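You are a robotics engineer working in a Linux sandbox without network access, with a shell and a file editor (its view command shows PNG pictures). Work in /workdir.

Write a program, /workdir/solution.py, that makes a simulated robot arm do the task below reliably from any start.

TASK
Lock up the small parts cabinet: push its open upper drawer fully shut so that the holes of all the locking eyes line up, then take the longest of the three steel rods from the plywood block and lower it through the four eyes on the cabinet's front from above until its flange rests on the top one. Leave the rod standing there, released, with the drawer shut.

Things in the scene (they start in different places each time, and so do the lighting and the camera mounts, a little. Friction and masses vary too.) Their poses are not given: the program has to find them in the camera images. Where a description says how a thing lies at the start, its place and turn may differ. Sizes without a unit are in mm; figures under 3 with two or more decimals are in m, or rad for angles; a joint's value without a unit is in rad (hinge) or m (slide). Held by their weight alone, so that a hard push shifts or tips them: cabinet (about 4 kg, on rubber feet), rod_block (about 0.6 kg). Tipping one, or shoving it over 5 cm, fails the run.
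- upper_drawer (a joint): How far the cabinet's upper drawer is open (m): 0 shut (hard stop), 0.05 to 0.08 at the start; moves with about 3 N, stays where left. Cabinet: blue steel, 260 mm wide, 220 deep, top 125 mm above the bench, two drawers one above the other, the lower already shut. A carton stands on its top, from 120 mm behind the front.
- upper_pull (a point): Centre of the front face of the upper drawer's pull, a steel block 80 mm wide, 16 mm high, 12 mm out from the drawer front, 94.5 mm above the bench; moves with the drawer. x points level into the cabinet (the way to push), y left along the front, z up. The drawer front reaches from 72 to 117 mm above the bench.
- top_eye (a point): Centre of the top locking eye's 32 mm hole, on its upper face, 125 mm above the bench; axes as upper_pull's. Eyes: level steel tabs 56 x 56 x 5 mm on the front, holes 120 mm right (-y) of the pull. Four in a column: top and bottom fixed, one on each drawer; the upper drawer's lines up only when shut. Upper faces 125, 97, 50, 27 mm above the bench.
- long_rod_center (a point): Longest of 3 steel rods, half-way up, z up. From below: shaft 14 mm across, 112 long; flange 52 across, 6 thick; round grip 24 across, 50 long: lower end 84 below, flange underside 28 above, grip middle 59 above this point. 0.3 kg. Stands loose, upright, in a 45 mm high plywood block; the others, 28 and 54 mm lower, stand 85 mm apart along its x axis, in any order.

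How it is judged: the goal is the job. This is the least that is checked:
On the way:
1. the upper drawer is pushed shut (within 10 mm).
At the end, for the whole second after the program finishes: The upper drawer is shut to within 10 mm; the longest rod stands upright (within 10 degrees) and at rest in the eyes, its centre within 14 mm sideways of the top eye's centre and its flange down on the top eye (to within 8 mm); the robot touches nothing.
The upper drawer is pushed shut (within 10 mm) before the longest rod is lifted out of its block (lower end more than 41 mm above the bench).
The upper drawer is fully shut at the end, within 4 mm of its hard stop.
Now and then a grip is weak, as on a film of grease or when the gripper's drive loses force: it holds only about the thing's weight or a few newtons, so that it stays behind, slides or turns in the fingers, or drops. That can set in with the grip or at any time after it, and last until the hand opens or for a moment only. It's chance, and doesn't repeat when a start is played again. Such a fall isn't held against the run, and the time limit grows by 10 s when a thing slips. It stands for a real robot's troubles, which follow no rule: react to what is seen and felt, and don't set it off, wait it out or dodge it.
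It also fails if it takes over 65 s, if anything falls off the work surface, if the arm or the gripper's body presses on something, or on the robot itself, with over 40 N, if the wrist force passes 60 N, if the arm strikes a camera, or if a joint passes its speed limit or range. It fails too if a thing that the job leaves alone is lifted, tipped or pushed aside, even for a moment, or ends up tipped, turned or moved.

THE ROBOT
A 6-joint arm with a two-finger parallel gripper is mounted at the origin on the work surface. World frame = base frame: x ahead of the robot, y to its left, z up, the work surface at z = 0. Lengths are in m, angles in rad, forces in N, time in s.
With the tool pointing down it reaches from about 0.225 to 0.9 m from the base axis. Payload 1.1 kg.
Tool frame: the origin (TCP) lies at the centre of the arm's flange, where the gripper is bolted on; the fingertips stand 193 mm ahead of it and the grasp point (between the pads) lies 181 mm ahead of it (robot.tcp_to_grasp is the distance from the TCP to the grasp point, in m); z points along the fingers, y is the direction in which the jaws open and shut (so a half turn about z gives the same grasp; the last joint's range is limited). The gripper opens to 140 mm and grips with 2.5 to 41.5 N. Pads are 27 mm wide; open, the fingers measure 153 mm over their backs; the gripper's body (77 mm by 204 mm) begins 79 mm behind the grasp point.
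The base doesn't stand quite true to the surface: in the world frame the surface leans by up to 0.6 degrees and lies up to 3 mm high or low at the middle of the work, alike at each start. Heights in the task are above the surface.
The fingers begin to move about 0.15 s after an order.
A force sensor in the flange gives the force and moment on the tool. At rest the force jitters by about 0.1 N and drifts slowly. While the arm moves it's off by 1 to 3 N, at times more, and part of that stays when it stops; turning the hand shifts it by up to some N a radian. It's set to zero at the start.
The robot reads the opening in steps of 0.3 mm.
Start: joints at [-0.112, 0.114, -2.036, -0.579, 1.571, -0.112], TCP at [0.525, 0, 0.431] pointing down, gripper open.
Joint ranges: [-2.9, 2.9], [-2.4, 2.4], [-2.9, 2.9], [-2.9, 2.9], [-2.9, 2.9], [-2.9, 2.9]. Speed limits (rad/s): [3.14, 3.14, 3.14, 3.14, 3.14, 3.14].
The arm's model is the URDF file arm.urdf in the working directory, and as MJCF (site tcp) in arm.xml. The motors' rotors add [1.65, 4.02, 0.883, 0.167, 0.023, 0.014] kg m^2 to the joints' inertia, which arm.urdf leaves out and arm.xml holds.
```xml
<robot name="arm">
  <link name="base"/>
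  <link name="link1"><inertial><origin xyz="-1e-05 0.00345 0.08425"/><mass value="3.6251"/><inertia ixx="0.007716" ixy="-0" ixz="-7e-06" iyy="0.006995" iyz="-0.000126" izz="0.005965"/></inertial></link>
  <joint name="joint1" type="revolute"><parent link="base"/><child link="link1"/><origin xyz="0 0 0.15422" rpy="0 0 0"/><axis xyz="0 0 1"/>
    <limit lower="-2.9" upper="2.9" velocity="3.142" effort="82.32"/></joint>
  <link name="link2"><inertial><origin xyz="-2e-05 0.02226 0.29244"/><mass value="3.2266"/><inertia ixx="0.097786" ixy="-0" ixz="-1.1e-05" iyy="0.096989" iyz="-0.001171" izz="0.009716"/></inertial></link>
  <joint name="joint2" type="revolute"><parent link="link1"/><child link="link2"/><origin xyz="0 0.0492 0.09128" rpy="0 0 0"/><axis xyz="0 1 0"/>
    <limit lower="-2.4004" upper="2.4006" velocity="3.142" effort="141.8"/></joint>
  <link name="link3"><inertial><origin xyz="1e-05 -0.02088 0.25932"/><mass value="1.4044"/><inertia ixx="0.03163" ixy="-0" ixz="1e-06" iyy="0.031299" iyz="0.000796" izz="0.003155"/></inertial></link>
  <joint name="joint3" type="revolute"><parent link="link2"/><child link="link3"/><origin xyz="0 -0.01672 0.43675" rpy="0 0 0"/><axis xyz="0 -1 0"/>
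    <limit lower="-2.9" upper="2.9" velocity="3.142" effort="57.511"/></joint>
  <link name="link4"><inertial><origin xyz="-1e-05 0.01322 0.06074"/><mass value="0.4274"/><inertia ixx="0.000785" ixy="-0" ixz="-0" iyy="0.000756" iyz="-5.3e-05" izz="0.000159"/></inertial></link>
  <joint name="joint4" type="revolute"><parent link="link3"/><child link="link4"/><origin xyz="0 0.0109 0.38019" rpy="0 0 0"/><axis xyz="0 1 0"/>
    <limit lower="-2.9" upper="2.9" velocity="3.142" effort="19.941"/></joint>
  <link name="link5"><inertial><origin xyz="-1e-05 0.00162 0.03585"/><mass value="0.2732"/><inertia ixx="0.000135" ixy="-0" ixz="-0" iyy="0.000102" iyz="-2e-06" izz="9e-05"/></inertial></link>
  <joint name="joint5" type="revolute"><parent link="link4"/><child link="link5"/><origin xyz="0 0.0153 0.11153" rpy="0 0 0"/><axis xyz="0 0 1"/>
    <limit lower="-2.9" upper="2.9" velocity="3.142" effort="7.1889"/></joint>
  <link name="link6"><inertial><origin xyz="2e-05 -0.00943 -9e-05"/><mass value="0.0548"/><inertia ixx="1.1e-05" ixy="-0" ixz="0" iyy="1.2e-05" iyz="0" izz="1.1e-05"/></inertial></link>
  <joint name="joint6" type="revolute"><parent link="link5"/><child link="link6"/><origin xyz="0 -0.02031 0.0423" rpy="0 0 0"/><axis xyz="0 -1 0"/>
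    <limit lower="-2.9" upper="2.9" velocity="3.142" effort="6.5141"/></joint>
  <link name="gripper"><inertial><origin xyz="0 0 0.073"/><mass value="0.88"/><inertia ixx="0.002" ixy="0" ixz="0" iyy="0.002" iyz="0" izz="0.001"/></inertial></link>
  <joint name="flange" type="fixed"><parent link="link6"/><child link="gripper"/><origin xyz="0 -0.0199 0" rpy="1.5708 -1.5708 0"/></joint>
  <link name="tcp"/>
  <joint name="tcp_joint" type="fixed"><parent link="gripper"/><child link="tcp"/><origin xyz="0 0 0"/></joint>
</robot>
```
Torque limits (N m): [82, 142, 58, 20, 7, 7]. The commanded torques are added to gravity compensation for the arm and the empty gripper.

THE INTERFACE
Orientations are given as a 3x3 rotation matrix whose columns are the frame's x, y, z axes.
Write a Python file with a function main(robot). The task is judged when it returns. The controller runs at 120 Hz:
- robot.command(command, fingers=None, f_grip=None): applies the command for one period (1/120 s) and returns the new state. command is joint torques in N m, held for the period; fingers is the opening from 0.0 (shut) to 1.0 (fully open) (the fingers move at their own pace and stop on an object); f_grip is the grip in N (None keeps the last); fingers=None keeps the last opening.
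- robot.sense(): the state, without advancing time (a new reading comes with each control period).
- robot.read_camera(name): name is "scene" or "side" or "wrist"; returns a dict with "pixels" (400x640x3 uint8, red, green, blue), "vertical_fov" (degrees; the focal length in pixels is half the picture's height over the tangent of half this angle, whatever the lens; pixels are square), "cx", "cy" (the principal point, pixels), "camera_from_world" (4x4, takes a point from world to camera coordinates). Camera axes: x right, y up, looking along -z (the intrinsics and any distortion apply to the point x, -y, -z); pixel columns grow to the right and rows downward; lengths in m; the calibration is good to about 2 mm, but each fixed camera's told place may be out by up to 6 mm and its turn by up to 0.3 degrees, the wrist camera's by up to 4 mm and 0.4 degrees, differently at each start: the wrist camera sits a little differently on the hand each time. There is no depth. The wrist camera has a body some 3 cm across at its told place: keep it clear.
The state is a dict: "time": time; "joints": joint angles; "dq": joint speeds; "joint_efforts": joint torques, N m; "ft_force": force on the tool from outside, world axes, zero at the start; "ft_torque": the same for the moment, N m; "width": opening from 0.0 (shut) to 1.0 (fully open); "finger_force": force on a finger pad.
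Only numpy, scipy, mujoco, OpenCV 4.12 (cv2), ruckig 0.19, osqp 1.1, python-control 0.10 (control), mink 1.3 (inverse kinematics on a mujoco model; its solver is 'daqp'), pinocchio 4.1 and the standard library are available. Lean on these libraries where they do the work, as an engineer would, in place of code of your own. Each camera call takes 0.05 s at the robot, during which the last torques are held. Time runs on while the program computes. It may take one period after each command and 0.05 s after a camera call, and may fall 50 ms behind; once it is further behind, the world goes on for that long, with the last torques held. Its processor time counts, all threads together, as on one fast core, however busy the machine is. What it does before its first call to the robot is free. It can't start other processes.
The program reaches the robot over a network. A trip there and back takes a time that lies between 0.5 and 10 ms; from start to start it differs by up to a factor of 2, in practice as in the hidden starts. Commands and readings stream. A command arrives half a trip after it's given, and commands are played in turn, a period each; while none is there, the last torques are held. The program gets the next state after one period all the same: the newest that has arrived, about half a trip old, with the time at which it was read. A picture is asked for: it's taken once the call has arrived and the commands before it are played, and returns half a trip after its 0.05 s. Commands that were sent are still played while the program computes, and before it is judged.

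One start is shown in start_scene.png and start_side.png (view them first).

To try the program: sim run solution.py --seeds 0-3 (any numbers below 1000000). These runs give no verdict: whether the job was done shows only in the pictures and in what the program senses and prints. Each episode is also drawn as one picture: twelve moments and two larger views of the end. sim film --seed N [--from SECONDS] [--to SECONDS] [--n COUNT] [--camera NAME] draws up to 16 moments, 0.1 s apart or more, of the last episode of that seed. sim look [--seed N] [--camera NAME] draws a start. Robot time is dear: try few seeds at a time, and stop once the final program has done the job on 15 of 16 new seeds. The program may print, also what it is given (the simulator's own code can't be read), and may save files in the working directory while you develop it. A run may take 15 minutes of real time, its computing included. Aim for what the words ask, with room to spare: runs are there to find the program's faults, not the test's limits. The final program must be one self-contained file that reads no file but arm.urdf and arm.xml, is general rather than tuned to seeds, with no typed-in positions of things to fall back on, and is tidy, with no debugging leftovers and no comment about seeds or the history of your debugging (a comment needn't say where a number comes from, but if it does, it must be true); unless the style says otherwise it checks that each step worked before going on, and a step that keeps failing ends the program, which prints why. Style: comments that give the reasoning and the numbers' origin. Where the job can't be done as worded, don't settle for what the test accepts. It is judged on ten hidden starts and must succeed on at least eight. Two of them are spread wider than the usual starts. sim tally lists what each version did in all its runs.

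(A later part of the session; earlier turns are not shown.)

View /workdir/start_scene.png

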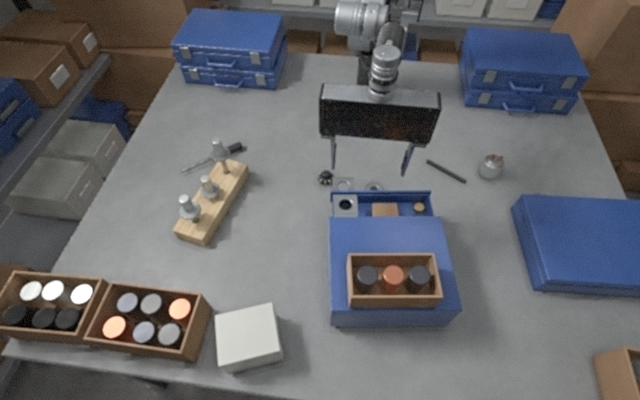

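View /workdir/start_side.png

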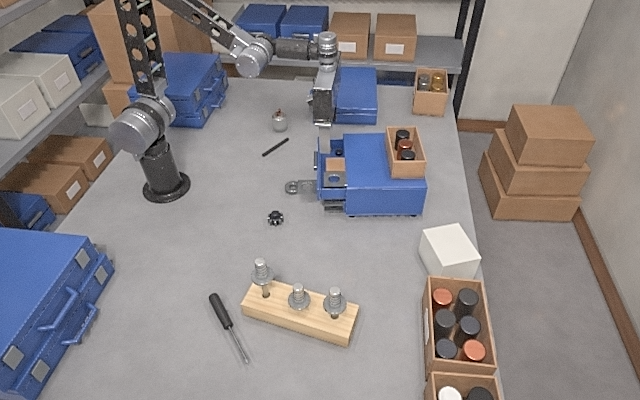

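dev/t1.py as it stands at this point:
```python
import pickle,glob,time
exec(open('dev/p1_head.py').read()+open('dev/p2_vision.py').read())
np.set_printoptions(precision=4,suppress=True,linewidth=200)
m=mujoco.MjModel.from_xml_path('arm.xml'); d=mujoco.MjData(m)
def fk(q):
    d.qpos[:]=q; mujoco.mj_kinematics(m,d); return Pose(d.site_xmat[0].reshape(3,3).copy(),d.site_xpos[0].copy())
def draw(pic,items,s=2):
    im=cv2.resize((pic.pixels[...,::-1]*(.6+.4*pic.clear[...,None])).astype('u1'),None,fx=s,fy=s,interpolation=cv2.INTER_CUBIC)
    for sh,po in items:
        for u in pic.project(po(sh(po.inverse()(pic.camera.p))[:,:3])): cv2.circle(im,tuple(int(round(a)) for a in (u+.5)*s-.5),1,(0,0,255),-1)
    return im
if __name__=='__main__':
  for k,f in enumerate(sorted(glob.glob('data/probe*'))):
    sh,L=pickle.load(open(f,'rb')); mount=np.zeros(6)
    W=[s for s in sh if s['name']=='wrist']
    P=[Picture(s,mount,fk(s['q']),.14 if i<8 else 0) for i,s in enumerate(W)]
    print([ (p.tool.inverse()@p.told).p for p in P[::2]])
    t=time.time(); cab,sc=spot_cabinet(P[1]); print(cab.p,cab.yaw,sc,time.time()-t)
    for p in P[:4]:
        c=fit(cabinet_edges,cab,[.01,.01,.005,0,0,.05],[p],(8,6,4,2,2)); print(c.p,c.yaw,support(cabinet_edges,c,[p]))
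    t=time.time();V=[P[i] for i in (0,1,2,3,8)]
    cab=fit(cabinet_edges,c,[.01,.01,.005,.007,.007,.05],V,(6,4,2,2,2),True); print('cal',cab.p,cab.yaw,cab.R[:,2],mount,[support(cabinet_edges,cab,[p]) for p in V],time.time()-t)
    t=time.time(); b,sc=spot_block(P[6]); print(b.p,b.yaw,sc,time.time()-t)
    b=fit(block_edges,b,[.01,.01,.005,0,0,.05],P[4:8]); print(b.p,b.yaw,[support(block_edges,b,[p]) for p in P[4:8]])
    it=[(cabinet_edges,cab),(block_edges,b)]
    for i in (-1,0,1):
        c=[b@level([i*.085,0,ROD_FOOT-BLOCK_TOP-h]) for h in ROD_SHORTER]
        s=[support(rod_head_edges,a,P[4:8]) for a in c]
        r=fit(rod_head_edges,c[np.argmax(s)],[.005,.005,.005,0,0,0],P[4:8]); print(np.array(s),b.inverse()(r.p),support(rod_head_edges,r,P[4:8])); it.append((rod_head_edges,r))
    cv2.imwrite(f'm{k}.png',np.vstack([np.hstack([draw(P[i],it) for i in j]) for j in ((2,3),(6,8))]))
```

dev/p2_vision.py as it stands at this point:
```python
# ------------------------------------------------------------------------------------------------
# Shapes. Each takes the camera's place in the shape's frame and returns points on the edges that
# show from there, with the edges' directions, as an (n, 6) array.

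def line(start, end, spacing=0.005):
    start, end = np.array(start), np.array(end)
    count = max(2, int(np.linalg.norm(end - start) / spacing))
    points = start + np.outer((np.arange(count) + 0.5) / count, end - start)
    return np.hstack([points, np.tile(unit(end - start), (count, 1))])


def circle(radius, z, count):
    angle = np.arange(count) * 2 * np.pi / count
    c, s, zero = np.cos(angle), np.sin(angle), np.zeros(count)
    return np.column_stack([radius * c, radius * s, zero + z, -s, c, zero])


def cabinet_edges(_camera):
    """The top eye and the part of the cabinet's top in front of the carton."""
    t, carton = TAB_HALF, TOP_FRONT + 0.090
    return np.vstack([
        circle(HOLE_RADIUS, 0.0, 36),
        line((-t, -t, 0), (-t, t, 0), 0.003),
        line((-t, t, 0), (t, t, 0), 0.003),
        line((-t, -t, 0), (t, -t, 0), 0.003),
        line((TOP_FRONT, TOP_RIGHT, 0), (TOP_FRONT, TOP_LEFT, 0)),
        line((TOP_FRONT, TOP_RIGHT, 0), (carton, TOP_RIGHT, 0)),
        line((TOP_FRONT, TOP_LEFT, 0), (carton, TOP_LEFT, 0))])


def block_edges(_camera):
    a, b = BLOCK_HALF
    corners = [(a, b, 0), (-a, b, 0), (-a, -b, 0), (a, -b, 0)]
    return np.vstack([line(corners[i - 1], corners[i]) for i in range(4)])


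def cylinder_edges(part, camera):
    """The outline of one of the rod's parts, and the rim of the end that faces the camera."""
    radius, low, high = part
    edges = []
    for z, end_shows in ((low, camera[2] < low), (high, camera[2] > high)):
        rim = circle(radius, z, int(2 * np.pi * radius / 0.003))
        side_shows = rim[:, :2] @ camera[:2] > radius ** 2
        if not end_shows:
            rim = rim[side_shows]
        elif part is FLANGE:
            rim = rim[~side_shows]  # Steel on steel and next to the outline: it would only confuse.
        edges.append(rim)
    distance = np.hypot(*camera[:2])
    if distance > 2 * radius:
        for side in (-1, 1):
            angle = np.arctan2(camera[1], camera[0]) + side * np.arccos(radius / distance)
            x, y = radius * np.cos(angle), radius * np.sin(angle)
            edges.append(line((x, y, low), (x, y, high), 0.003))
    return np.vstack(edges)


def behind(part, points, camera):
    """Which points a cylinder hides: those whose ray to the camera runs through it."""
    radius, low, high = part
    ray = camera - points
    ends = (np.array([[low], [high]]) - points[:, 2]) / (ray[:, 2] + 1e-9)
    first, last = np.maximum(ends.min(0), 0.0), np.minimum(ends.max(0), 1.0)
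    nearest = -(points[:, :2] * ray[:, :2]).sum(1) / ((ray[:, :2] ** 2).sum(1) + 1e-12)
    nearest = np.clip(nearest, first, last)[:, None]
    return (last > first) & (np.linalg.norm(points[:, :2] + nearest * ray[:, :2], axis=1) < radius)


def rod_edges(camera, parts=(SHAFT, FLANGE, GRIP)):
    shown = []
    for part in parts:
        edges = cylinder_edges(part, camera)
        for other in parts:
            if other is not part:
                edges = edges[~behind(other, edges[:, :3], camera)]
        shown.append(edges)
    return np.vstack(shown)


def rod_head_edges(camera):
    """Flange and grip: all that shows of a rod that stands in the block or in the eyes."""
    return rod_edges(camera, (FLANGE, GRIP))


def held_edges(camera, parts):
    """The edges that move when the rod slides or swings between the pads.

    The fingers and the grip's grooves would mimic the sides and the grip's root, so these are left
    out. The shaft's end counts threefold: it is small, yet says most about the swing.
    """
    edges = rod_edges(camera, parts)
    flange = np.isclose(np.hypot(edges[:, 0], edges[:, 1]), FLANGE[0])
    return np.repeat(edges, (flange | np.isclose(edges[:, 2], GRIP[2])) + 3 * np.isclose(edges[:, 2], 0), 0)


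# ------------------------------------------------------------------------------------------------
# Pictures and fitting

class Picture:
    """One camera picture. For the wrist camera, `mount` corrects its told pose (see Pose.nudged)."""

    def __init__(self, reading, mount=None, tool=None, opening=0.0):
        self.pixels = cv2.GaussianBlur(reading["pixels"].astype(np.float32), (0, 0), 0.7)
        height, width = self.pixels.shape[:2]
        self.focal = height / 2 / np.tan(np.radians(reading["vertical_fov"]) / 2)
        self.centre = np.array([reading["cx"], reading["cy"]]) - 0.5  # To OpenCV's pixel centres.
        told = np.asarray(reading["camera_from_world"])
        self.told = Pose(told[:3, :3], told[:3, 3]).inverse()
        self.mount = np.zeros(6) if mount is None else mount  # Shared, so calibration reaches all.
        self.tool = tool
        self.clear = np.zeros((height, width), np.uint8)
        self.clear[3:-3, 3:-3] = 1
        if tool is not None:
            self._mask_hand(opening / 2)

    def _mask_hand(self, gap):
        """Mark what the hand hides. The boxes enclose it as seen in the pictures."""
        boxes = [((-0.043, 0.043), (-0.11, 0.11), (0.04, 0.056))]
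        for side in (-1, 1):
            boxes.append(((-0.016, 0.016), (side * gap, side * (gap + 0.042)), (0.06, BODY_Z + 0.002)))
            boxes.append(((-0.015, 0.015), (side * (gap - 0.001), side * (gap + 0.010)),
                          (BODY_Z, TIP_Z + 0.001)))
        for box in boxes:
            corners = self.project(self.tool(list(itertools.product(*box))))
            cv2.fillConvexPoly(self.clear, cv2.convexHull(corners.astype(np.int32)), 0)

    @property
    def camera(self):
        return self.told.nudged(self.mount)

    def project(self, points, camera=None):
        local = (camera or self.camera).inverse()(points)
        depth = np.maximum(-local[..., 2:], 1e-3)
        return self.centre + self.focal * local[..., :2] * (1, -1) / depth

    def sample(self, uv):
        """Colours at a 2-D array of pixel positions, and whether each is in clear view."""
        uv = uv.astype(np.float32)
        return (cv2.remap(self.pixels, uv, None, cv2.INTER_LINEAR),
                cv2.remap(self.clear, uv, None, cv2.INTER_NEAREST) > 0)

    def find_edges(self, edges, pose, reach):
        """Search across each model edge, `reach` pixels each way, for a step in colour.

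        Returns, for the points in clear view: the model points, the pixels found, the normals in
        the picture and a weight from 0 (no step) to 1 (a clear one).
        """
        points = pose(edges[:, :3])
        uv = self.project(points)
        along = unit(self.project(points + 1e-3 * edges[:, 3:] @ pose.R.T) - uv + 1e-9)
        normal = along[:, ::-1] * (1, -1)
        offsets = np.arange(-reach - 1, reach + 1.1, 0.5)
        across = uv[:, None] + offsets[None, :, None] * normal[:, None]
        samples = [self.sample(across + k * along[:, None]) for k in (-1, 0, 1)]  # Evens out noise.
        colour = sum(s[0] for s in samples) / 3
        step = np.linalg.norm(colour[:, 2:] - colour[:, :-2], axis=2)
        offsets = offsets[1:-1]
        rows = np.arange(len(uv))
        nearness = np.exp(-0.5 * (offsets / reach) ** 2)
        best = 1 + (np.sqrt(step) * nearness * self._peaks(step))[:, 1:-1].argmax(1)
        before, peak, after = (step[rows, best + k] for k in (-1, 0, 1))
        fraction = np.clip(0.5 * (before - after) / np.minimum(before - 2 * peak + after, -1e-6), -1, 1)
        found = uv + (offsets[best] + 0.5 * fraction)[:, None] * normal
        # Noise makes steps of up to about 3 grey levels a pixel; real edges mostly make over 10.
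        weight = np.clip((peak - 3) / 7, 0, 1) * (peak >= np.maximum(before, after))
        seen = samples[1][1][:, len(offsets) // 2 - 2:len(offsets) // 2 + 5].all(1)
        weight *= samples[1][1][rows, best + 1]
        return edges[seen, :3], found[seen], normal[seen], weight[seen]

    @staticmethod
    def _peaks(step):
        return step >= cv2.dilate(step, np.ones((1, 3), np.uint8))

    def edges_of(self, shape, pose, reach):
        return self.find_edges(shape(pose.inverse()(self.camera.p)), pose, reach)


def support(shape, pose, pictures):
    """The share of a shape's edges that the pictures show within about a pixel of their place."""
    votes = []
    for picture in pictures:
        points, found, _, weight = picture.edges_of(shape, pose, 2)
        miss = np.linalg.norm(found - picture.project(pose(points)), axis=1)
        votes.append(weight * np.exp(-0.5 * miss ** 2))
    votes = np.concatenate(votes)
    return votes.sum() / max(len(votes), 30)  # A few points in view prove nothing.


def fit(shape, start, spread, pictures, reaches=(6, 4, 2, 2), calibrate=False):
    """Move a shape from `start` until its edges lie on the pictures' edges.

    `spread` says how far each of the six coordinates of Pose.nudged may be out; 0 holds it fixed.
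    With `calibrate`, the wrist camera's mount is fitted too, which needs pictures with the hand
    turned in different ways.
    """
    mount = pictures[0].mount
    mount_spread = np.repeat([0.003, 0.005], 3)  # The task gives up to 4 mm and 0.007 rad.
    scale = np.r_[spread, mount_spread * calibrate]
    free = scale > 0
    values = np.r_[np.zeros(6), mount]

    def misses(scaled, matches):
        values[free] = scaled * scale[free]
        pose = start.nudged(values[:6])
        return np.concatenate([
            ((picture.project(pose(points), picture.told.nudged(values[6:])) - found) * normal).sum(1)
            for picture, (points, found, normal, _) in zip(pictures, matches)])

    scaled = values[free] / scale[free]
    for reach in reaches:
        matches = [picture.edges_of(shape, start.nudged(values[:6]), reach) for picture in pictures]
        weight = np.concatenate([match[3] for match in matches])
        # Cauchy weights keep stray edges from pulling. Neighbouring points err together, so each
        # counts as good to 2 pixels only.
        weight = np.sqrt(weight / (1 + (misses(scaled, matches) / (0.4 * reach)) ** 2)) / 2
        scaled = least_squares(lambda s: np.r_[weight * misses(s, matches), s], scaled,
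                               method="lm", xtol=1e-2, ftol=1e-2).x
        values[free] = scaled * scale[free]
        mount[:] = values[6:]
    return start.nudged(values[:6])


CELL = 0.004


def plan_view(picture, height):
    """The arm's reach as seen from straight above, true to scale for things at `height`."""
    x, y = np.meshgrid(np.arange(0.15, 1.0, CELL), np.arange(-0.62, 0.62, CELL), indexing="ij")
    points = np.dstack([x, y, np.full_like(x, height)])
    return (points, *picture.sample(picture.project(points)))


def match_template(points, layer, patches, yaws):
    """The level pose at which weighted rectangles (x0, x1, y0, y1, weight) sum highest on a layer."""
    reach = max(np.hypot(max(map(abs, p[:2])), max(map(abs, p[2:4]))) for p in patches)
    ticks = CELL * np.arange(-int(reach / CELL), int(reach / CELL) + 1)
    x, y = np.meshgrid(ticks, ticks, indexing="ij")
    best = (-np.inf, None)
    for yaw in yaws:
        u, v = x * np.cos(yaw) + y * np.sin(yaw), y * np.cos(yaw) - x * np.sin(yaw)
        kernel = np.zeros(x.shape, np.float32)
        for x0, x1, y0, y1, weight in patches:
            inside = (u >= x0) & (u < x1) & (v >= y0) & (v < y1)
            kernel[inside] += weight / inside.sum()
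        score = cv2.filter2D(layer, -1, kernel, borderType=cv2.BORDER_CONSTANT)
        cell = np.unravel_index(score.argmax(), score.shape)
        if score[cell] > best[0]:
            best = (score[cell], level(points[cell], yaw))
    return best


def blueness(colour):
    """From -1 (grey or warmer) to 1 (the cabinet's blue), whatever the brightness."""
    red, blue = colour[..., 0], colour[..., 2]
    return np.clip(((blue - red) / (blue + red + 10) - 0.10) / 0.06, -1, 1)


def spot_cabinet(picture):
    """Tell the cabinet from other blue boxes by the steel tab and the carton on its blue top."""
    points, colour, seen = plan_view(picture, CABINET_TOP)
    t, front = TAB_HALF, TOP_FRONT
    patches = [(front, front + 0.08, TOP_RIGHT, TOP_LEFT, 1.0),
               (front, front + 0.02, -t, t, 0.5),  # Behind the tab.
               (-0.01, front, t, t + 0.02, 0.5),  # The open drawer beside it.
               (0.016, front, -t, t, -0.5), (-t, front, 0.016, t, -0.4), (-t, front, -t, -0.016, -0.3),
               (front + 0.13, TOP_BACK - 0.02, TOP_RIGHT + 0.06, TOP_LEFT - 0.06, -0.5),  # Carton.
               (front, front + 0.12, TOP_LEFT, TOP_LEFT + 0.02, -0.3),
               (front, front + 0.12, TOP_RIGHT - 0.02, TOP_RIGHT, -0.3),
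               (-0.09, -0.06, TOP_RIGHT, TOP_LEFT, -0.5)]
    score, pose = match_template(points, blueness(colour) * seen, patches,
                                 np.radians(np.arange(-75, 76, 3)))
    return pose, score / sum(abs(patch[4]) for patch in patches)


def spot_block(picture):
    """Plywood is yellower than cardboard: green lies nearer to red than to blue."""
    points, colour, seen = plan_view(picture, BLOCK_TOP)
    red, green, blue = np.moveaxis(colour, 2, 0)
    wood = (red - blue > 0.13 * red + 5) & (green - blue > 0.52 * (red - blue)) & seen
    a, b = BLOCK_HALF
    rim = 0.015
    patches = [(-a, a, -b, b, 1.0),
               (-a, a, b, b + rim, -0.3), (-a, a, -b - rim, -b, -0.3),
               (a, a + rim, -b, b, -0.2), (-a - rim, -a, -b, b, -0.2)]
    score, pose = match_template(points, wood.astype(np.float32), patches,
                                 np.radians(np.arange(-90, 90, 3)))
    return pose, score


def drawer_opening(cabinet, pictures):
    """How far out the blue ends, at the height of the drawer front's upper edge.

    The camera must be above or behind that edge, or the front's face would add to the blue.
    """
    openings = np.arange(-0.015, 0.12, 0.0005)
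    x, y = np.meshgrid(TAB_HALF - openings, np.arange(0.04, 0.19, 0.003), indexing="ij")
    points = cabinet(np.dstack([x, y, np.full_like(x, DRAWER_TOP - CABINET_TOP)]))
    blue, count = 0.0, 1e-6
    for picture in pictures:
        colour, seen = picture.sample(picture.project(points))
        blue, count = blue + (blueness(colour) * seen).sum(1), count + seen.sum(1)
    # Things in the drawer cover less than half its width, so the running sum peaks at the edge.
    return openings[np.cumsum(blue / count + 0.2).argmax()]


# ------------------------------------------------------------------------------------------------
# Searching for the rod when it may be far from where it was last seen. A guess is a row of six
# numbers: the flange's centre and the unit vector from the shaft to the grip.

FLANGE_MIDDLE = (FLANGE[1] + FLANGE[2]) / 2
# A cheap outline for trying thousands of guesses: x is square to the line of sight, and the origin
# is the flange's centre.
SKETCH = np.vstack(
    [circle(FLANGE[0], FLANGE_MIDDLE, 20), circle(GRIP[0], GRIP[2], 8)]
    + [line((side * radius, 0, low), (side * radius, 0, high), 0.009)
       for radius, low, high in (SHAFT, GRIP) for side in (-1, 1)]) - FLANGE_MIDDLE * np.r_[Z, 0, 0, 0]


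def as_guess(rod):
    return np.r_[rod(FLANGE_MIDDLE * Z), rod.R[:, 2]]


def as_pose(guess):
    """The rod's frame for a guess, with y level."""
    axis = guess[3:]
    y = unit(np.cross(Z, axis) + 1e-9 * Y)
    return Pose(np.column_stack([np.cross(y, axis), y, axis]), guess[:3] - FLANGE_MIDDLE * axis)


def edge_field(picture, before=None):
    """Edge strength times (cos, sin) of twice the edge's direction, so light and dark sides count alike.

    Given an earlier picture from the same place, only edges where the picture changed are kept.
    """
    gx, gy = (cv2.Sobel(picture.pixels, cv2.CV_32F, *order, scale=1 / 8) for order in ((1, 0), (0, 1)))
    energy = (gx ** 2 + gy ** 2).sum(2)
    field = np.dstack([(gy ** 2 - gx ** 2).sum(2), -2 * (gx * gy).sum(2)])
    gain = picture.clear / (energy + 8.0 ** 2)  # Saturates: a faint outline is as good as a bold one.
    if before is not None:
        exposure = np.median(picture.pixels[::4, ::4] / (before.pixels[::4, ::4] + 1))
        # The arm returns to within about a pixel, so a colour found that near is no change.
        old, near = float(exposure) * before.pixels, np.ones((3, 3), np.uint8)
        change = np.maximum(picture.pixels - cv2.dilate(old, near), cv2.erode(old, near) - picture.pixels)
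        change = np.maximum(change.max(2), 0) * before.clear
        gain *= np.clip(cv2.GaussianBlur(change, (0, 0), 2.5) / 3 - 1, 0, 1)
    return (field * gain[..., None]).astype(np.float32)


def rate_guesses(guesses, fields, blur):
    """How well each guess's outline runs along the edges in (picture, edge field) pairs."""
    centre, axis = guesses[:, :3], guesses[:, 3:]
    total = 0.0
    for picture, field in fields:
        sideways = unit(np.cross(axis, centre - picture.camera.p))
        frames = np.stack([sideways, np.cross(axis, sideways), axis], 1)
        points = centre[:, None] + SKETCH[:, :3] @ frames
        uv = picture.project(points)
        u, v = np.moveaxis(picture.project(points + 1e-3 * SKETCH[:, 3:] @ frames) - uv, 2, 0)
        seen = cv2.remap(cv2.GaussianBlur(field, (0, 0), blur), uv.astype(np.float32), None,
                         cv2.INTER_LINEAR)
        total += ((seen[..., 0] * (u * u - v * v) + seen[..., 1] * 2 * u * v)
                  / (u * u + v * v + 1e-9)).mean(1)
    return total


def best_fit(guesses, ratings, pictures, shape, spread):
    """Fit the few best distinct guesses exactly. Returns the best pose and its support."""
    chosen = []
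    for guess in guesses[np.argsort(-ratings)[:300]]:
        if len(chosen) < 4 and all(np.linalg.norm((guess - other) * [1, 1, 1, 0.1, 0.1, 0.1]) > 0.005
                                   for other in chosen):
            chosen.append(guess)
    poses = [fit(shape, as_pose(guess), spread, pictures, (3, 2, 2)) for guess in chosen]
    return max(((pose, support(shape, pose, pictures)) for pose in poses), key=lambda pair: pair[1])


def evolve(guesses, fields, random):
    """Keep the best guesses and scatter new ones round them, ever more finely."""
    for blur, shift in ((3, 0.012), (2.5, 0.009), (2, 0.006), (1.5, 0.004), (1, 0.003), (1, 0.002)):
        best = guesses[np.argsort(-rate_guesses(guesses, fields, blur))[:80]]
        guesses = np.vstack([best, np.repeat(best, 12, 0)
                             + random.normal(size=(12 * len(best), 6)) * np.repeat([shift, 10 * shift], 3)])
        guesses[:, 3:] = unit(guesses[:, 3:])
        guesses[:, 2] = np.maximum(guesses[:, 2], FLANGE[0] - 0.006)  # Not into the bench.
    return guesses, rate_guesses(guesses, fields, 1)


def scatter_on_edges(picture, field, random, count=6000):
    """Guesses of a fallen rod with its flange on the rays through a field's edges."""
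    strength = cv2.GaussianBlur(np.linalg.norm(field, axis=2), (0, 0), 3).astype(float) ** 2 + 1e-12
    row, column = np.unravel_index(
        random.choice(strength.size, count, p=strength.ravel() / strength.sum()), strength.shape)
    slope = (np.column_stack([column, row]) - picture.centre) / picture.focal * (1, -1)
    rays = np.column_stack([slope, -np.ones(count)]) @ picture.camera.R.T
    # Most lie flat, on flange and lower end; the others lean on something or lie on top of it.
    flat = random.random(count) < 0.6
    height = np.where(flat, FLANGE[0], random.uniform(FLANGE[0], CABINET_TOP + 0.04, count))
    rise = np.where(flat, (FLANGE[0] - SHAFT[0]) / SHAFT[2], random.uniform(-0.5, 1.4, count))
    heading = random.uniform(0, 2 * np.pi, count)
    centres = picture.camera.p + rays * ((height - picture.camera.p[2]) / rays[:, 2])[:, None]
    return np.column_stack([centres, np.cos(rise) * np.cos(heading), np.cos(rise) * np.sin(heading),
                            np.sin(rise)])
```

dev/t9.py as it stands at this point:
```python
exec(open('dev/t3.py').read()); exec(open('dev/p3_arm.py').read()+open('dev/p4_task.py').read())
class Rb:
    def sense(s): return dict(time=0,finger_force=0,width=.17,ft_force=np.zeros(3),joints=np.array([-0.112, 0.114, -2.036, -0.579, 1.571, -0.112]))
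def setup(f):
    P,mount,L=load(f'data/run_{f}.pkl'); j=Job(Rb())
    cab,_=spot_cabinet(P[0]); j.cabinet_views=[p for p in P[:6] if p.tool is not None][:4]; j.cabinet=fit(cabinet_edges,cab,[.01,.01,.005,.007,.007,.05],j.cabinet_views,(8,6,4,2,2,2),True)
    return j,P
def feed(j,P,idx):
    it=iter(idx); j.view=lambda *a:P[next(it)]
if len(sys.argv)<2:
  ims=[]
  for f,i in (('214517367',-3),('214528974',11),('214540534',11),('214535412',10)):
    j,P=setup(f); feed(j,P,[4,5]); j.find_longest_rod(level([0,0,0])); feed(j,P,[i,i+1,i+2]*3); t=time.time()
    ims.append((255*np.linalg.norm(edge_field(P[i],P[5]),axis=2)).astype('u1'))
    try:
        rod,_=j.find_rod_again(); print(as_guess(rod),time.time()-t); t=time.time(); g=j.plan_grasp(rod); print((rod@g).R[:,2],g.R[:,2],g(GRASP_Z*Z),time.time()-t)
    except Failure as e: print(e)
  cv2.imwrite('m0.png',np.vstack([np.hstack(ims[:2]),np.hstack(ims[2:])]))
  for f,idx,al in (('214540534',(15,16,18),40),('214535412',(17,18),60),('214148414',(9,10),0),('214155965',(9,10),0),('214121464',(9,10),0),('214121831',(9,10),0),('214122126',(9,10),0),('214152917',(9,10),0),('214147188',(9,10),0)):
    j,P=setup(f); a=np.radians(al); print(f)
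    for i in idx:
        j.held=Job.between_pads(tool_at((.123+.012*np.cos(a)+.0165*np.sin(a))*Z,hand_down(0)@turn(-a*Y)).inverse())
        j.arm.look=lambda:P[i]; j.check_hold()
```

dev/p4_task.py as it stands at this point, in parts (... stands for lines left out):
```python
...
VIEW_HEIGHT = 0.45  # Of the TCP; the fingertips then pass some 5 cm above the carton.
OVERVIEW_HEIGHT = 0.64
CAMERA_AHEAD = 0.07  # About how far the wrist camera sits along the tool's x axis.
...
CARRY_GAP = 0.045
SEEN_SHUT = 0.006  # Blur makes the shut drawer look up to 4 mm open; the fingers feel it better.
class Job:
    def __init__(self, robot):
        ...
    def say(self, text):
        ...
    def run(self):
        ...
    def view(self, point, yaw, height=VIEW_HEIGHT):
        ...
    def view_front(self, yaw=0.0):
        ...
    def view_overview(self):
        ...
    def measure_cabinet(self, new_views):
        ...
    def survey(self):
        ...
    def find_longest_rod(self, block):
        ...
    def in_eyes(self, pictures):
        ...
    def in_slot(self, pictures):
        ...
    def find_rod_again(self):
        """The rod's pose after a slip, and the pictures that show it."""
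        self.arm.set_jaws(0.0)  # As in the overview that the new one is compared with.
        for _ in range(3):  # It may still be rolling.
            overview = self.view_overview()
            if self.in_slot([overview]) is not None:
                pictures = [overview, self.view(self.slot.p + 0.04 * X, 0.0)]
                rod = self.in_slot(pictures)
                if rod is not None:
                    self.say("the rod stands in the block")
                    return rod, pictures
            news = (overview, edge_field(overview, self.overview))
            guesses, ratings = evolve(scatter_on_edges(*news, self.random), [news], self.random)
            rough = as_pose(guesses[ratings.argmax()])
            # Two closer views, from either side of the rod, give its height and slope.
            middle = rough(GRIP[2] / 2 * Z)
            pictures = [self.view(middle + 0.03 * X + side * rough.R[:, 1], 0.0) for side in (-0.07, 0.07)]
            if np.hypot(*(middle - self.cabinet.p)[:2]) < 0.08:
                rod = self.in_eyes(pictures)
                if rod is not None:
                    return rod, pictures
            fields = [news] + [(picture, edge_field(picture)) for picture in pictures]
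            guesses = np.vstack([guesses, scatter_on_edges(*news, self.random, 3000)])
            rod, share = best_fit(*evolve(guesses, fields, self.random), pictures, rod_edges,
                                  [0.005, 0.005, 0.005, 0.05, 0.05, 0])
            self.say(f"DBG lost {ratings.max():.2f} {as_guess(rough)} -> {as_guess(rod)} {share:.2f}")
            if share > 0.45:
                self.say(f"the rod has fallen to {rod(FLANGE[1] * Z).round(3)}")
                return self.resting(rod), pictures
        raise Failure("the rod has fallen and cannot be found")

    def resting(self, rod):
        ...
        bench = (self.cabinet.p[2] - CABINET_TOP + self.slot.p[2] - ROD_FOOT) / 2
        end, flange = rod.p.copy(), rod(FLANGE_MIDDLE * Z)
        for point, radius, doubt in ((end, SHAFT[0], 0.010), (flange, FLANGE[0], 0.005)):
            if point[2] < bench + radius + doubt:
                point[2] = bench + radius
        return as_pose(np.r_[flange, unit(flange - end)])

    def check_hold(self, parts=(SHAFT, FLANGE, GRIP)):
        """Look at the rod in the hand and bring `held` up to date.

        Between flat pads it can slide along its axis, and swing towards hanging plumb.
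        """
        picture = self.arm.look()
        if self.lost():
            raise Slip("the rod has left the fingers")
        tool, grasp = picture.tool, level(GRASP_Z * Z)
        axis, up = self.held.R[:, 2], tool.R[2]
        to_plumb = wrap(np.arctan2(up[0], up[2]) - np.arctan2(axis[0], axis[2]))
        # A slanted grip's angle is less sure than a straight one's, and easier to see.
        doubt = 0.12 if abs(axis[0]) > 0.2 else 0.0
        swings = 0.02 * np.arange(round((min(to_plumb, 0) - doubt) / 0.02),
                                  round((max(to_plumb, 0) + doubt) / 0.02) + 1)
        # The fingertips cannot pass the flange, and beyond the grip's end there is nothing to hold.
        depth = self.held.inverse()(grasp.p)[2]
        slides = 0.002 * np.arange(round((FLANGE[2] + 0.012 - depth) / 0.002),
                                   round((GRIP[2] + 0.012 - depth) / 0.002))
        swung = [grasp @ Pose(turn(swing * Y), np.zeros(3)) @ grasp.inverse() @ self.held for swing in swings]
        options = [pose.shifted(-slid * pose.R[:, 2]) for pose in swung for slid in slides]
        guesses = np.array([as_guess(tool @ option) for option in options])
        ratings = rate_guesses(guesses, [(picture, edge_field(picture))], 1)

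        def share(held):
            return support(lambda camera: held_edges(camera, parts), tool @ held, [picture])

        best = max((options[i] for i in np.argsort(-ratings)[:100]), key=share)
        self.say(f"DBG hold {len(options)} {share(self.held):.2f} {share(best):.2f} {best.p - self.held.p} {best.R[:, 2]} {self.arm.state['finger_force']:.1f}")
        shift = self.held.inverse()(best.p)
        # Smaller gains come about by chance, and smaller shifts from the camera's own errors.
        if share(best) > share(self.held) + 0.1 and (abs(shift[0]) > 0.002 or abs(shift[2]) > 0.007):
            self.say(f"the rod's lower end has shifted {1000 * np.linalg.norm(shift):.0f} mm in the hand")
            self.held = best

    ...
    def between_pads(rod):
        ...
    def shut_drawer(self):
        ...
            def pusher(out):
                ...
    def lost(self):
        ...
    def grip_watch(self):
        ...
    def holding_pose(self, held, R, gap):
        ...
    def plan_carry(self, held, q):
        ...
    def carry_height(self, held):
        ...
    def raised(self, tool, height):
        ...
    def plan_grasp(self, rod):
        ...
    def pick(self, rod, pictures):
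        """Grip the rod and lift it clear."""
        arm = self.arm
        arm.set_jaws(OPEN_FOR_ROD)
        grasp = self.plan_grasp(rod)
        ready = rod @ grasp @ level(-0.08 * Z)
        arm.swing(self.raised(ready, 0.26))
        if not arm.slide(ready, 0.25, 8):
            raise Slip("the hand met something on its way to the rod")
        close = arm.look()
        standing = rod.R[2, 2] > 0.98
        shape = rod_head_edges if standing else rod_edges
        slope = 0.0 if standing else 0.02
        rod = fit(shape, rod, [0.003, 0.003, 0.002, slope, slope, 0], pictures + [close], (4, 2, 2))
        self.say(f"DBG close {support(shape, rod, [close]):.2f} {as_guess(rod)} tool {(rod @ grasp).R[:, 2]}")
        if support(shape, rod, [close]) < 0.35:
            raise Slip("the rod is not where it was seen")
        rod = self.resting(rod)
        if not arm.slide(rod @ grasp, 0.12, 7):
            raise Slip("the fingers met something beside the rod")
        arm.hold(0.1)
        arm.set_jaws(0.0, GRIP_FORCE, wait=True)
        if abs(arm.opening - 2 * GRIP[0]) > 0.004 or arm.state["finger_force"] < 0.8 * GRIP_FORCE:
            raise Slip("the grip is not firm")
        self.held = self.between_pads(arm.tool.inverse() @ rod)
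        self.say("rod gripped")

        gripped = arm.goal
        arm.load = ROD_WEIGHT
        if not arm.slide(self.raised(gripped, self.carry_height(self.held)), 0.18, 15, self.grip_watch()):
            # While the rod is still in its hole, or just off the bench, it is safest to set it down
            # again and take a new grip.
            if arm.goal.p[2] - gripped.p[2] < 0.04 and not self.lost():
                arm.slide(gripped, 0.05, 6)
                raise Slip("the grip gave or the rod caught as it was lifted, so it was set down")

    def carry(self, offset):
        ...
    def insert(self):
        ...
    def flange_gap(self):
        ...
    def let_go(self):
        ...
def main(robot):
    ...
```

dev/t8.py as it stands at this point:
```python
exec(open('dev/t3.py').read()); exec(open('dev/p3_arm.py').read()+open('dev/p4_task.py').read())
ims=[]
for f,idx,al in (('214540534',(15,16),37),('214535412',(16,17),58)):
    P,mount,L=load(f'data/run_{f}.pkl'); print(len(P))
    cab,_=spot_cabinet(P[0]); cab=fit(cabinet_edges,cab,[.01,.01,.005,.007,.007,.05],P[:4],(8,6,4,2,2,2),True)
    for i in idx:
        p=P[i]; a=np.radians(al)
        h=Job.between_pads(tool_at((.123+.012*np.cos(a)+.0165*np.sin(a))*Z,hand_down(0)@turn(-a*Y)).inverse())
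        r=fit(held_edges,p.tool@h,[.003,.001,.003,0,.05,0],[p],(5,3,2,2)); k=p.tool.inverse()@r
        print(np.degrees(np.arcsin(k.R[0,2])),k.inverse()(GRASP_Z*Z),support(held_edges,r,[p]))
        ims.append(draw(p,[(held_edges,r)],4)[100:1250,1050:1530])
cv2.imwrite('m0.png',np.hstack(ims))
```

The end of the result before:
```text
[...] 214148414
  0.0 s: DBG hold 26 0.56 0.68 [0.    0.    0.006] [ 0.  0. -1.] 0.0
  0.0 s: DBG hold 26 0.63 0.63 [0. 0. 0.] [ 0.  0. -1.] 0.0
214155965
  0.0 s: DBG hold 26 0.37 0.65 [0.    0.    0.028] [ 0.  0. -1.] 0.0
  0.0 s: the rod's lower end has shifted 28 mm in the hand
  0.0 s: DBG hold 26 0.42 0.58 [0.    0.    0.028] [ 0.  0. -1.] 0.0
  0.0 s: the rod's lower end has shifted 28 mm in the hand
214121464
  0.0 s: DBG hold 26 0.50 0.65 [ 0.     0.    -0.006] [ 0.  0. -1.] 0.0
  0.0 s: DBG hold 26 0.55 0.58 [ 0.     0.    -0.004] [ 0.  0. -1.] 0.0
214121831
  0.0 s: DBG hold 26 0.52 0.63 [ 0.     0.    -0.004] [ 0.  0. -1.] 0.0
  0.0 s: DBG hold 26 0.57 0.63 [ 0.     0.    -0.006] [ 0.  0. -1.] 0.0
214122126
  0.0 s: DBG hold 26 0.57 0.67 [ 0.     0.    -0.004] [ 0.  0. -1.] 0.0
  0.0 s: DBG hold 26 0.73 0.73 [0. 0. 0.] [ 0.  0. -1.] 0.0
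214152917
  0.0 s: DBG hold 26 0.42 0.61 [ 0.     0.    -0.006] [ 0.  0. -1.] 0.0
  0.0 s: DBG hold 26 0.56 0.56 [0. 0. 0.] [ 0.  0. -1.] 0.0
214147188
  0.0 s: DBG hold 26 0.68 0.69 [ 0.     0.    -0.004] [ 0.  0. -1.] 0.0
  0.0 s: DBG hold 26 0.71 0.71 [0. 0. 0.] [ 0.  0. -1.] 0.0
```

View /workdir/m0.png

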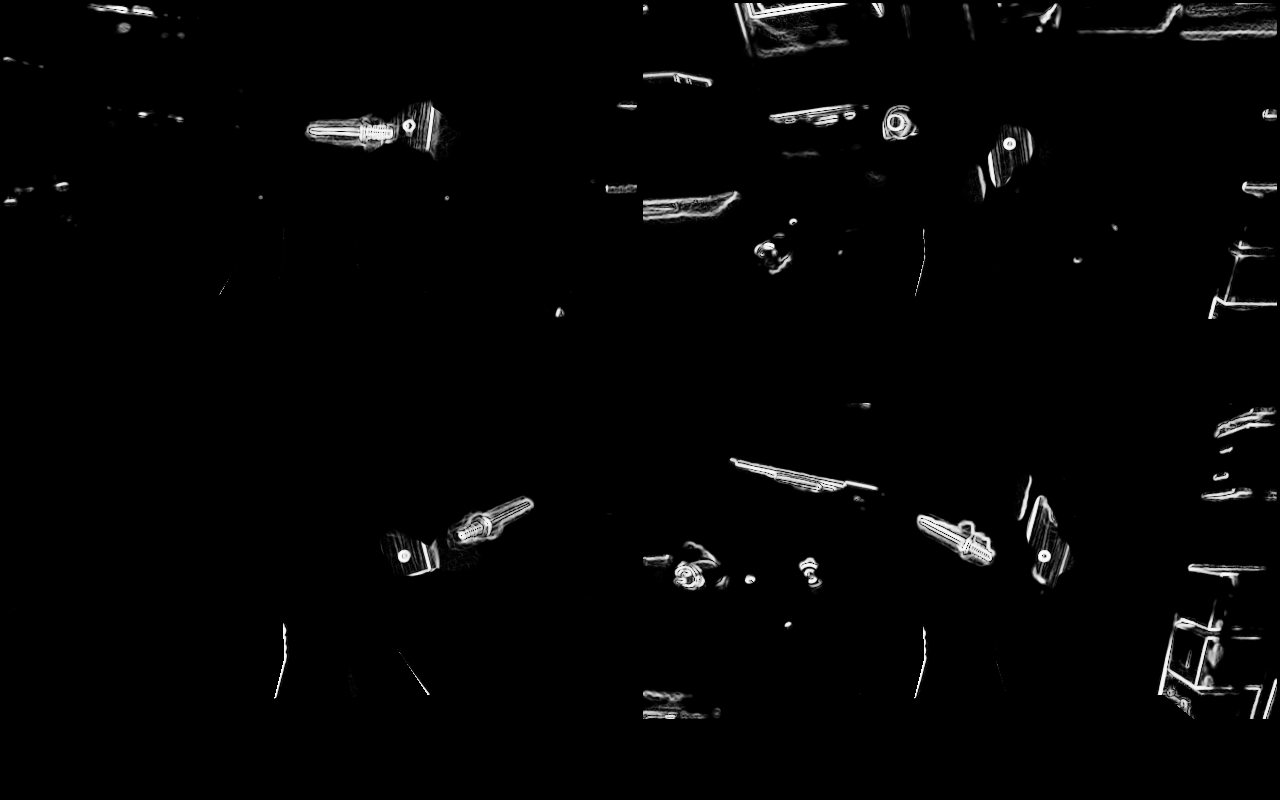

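```bash
cd /workdir; python - <<'E'
s=open('dev/p2_vision.py').read()
a=s.index('        exposure ='); b=s.index('    return (field * gain')
s=s[:a]+'''        # The arm returns to within a few pixels only, so the old picture is first laid over the new.
        row, column = np.indices(picture.clear.shape)
        old, seen = before.sample(before.project(picture.unproject(np.dstack([column, row]), BLOCK_TOP)))
        old *= np.median(picture.pixels[::4, ::4] / (old[::4, ::4] + 1))  # The exposure may differ.
        change = np.abs(picture.pixels - old).max(2) * seen * picture.clear
        gain *= np.clip(cv2.GaussianBlur(change, (0, 0), 2) / 7 - 1, 0, 1)
'''+s[b:]
s=s.replace('''    def sample(self''','''    def unproject(self, uv, height):
        """Where the rays through pixels reach a height."""
        camera, slope = self.camera, (uv - self.centre) / self.focal
        rays = np.stack([slope[..., 0], -slope[..., 1], -np.ones(slope.shape[:-1])], -1) @ camera.R.T
        return camera.p + rays * ((height - camera.p[2]) / rays[..., 2])[..., None]

    def sample(self''')
s=s.replace('''    slope = (np.column_stack([column, row]) - picture.centre) / picture.focal * (1, -1)
    rays = np.column_stack([slope, -np.ones(count)]) @ picture.camera.R.T
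''','').replace("centres = picture.camera.p + rays * ((height - picture.camera.p[2]) / rays[:, 2])[:, None]","centres = picture.unproject(np.column_stack([column, row]), height)")
s=s.replace('''        total += ((seen[..., 0] * (u * u - v * v) + seen[..., 1] * 2 * u * v)
                  / (u * u + v * v + 1e-9)).mean(1)
''','''        # Each point counts by the length of outline it stands for in the picture, or a guess seen
        # end-on could win by piling all its points on one edge.
        length = np.hypot(u, v) + 1e-9
        total += ((seen[..., 0] * (u * u - v * v) + seen[..., 1] * 2 * u * v)
                  / (length * length.max(1, keepdims=True))).mean(1)
''')
open('dev/p2_vision.py','w').write(s)
s=open('dev/p4_task.py').read()
s=s.replace("if share > 0.45:","if share > 0.5:")
s=s.replace('''        self.held = self.between_pads(arm.tool.inverse() @ rod)
''','''        self.note_hold(rod)
''')
s=s.replace('''    def check_hold(''','''    def note_hold(self, rod):
        """Record how the rod sits in the hand, while it still stands or lies where it was found.

        Seen from the wrist, 1 mm along the pads looks like a slide of 3 mm, so that offset is
        fitted now, when no slide can have happened.
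        """
        picture = self.arm.look()
        rod = picture.tool @ self.between_pads(picture.tool.inverse() @ rod)
        rod = fit(lambda camera: held_edges(camera, (FLANGE, GRIP)), rod, [0.002, 0, 0, 0, 0, 0],
                  [picture], (3, 2, 2))
        self.held = picture.tool.inverse() @ rod

    def check_hold(''')
a=s.index("        def share(held):"); b=s.index('        self.say(f"DBG hold')
s=s[:a]+'''        def shape(camera):
            return held_edges(camera, parts)

        def share(held):
            return support(shape, tool @ held, [picture])

        best = sorted((options[i] for i in np.argsort(-ratings)[:100]), key=share)[-5:]
        if slanted:
            best = [tool.inverse() @ fit(shape, tool @ held, [0.002, 0, 0.002, 0, 0.02, 0], [picture], (3, 2))
                    for held in best]
        best = max(best, key=share)
'''+s[b:]
s=s.replace("        doubt = 0.12 if abs(axis[0]) > 0.2 else 0.0\n","        slanted = abs(axis[0]) > 0.2\n        doubt = 0.12 * slanted\n")
open('dev/p4_task.py','w').write(s)
s=open('dev/t9.py').read()
s=s.replace("    for i in idx:\n        j.held=Job.between_pads(tool_at((.123+.012*np.cos(a)+.0165*np.sin(a))*Z,hand_down(0)@turn(-a*Y)).inverse())\n","""    h=Job.between_pads(tool_at((.123+.012*np.cos(a)+.0165*np.sin(a))*Z,hand_down(0)@turn(-a*Y)).inverse())
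    i0=idx[0] if al else 8; j.arm.look=lambda:P[i0]; j.note_hold(P[i0].tool@h); h0=j.held; print(h0.p-h.p)
    for i in idx:
        j.held=h0
""").replace("except Failure as e: print(e)","""except Failure as e:
        print(e)
        if f=='214517367':
          for sl in (60,70,80,90):
            a=np.radians(sl); g=tool_at((.123+.012*np.cos(a)+.0165*np.sin(a))*Z,hand_down(180*np.pi/180)@turn(-a*Y)); t=rod@g; q=j.arm.solve(t); print(sl,t.R[:,2],q); o=j.obstacles
            if q is not None:
              o.clear(q); print([(a,b,round(mujoco.mj_geomDistance(o.model,o.data,a,b,.01,None),4)) for a,b in o.pairs if mujoco.mj_geomDistance(o.model,o.data,a,b,.01,None)<.006], j.plan_carry(g.inverse(),j.arm.solve(j.raised(t,.31))) is not None)""")
open('dev/t9.py','w').write(s)
E
python dev/t9.py
```

View /workdir/m0.png

```text
  0.0 s: longest rod at [ 0.533 -0.316  0.003]
  0.0 s: DBG in_slot 0.23 [ 0.0001 -0.     -0.0001] [0.1048 0.1029 0.9892]
  0.0 s: DBG lost 0.29 [ 0.5223 -0.2239  0.02   -0.0214 -0.9865  0.1626] -> [ 0.5209 -0.229   0.0431 -0.0249 -0.9896  0.1419] 0.55
  0.0 s: the rod has fallen to [ 0.521 -0.226  0.043]
[ 0.5209 -0.229   0.0431 -0.0249 -0.9896  0.1419] 0.5785696506500244
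[-0.1771 -0.1353 -0.9748] [ 0.9848 -0.1736 -0.    ] [-0.0069  0.0012  0.1395] 0.06347823143005371
  0.0 s: longest rod at [ 0.527 -0.198  0.002]
  0.0 s: DBG in_slot 0.18 [-0.  0.  0.] [-0.0942  0.0064  0.9955]
  0.0 s: DBG seated 0.00 [-0.009 -0.009  0.   ]
  0.0 s: DBG lost 0.19 [ 0.5568  0.0289  0.0519  0.1853 -0.1292  0.9741] -> [ 0.5584  0.0362  0.0203  0.1419 -0.1521  0.9781] 0.07
  0.0 s: DBG in_slot 0.18 [-0.  0.  0.] [-0.0942  0.0064  0.9955]
  0.0 s: DBG seated 0.00 [-0.009 -0.009  0.   ]
  0.0 s: DBG lost 0.18 [ 0.5593  0.0343  0.0218  0.1493 -0.1141  0.9822] -> [ 0.5583  0.0363  0.0198  0.177  -0.1488  0.9729] 0.09
  0.0 s: DBG in_slot 0.18 [-0.  0.  0.] [-0.0942  0.0064  0.9955]
  0.0 s: DBG seated 0.00 [-0.009 -0.009  0.   ]
  0.0 s: DBG lost 0.19 [ 0.5562  0.0272  0.0622  0.1788 -0.1426  0.9735] -> [ 0.5593  0.0346  0.0199  0.1675 -0.1217  0.9783] 0.08
the rod has fallen and cannot be found
  0.0 s: longest rod at [ 0.495 -0.339  0.003]
  0.0 s: DBG in_slot 0.26 [-0.      0.     -0.0001] [-0.0227  0.0581  0.9981]
  0.0 s: DBG lost 0.21 [ 0.5539 -0.4875  0.0422 -0.431   0.8836  0.183 ] -> [ 0.5546 -0.4983  0.0237 -0.4215  0.8888  0.18  ] 0.57
  0.0 s: the rod has fallen to [ 0.556 -0.501  0.023]
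[ 0.5546 -0.4983  0.026  -0.4226  0.8911  0.1656] 0.5717535018920898
[ 0.3383 -0.4029 -0.8505] [ 0.7544 -0.133  -0.6428] [0.     0.     0.1434] 0.018483638763427734
  0.0 s: longest rod at [ 0.425 -0.416  0.003]
  0.0 s: DBG in_slot 0.26 [-0.0001  0.      0.0001] [-0.1081  0.1261  0.9861]
  0.0 s: DBG lost 0.37 [ 0.4602 -0.2611  0.02   -0.3517 -0.9357  0.0282] -> [ 0.4429 -0.26    0.0223 -0.4163 -0.8899  0.1863] 0.77
  0.0 s: the rod has fallen to [ 0.444 -0.257  0.022]
[ 0.4429 -0.26    0.0244 -0.4179 -0.8932  0.1658] 0.5455551147460938
[ 0.1481  0.3165 -0.937 ] [ 0.866 -0.    -0.5  ] [0.     0.     0.1433] 0.018647432327270508
214540534
[-0.0006  0.      0.0005]
  0.0 s: DBG hold 1950 0.51 0.74 [ 0.0079  0.     -0.0048] [-0.7026  0.     -0.7116] 0.0
  0.0 s: the rod's lower end has shifted 9 mm in the hand
  0.0 s: DBG hold 325 0.53 0.78 [ 0.0071  0.     -0.0043] [-0.6964 -0.     -0.7177] 0.0
  0.0 s: the rod's lower end has shifted 8 mm in the hand
  0.0 s: DBG hold 325 0.53 0.79 [ 0.0085  0.     -0.0058] [-0.7063 -0.     -0.708 ] 0.0
  0.0 s: the rod's lower end has shifted 10 mm in the hand
214535412
[-0.0001  0.      0.0001]
  0.0 s: DBG hold 2075 0.74 0.81 [-0.0006 -0.      0.001 ] [-0.863   0.     -0.5052] 0.0
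  0.0 s: DBG hold 325 0.68 0.71 [-0.0002  0.      0.0006] [-0.8631  0.     -0.5051] 0.0
214148414
[-0.0005 -0.     -0.    ]
  0.0 s: DBG hold 25 0.60 0.71 [0.    0.    0.008] [ 0. -0. -1.] 0.0
  0.0 s: the rod's lower end has shifted 8 mm in the hand
  0.0 s: DBG hold 25 0.59 0.62 [0.   0.   0.01] [ 0. -0. -1.] 0.0
214155965
[-0.0002  0.     -0.    ]
  0.0 s: DBG hold 25 0.39 0.66 [0.   0.   0.03] [ 0. -0. -1.] 0.0
  0.0 s: the rod's lower end has shifted 30 mm in the hand
  0.0 s: DBG hold 25 0.40 0.59 [0.   0.   0.03] [ 0. -0. -1.] 0.0
  0.0 s: the rod's lower end has shifted 30 mm in the hand
214121464
[-0.0003  0.      0.    ]
  0.0 s: DBG hold 25 0.60 0.67 [ 0.    -0.    -0.006] [ 0. -0. -1.] 0.0
  0.0 s: DBG hold 25 0.57 0.57 [0. 0. 0.] [ 0. -0. -1.] 0.0
214121831
[-0.0006 -0.      0.    ]
  0.0 s: DBG hold 25 0.67 0.67 [0. 0. 0.] [-0. -0. -1.] 0.0
  0.0 s: DBG hold 25 0.61 0.68 [ 0.    -0.    -0.004] [-0. -0. -1.] 0.0
214122126
[-0.  0. -0.]
  0.0 s: DBG hold 25 0.58 0.69 [ 0.     0.    -0.004] [ 0.  0. -1.] 0.0
  0.0 s: DBG hold 25 0.73 0.73 [0. 0. 0.] [ 0.  0. -1.] 0.0
214152917
[-0.0007  0.     -0.    ]
  0.0 s: DBG hold 25 0.62 0.66 [ 0.     0.    -0.002] [ 0.  0. -1.] 0.0
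  0.0 s: DBG hold 25 0.58 0.58 [ 0.     0.    -0.002] [ 0.  0. -1.] 0.0
214147188
[-0.0001  0.      0.    ]
  0.0 s: DBG hold 25 0.70 0.70 [0. 0. 0.] [-0. -0. -1.] 0.0
  0.0 s: DBG hold 25 0.73 0.73 [0. 0. 0.] [-0. -0. -1.] 0.0
```

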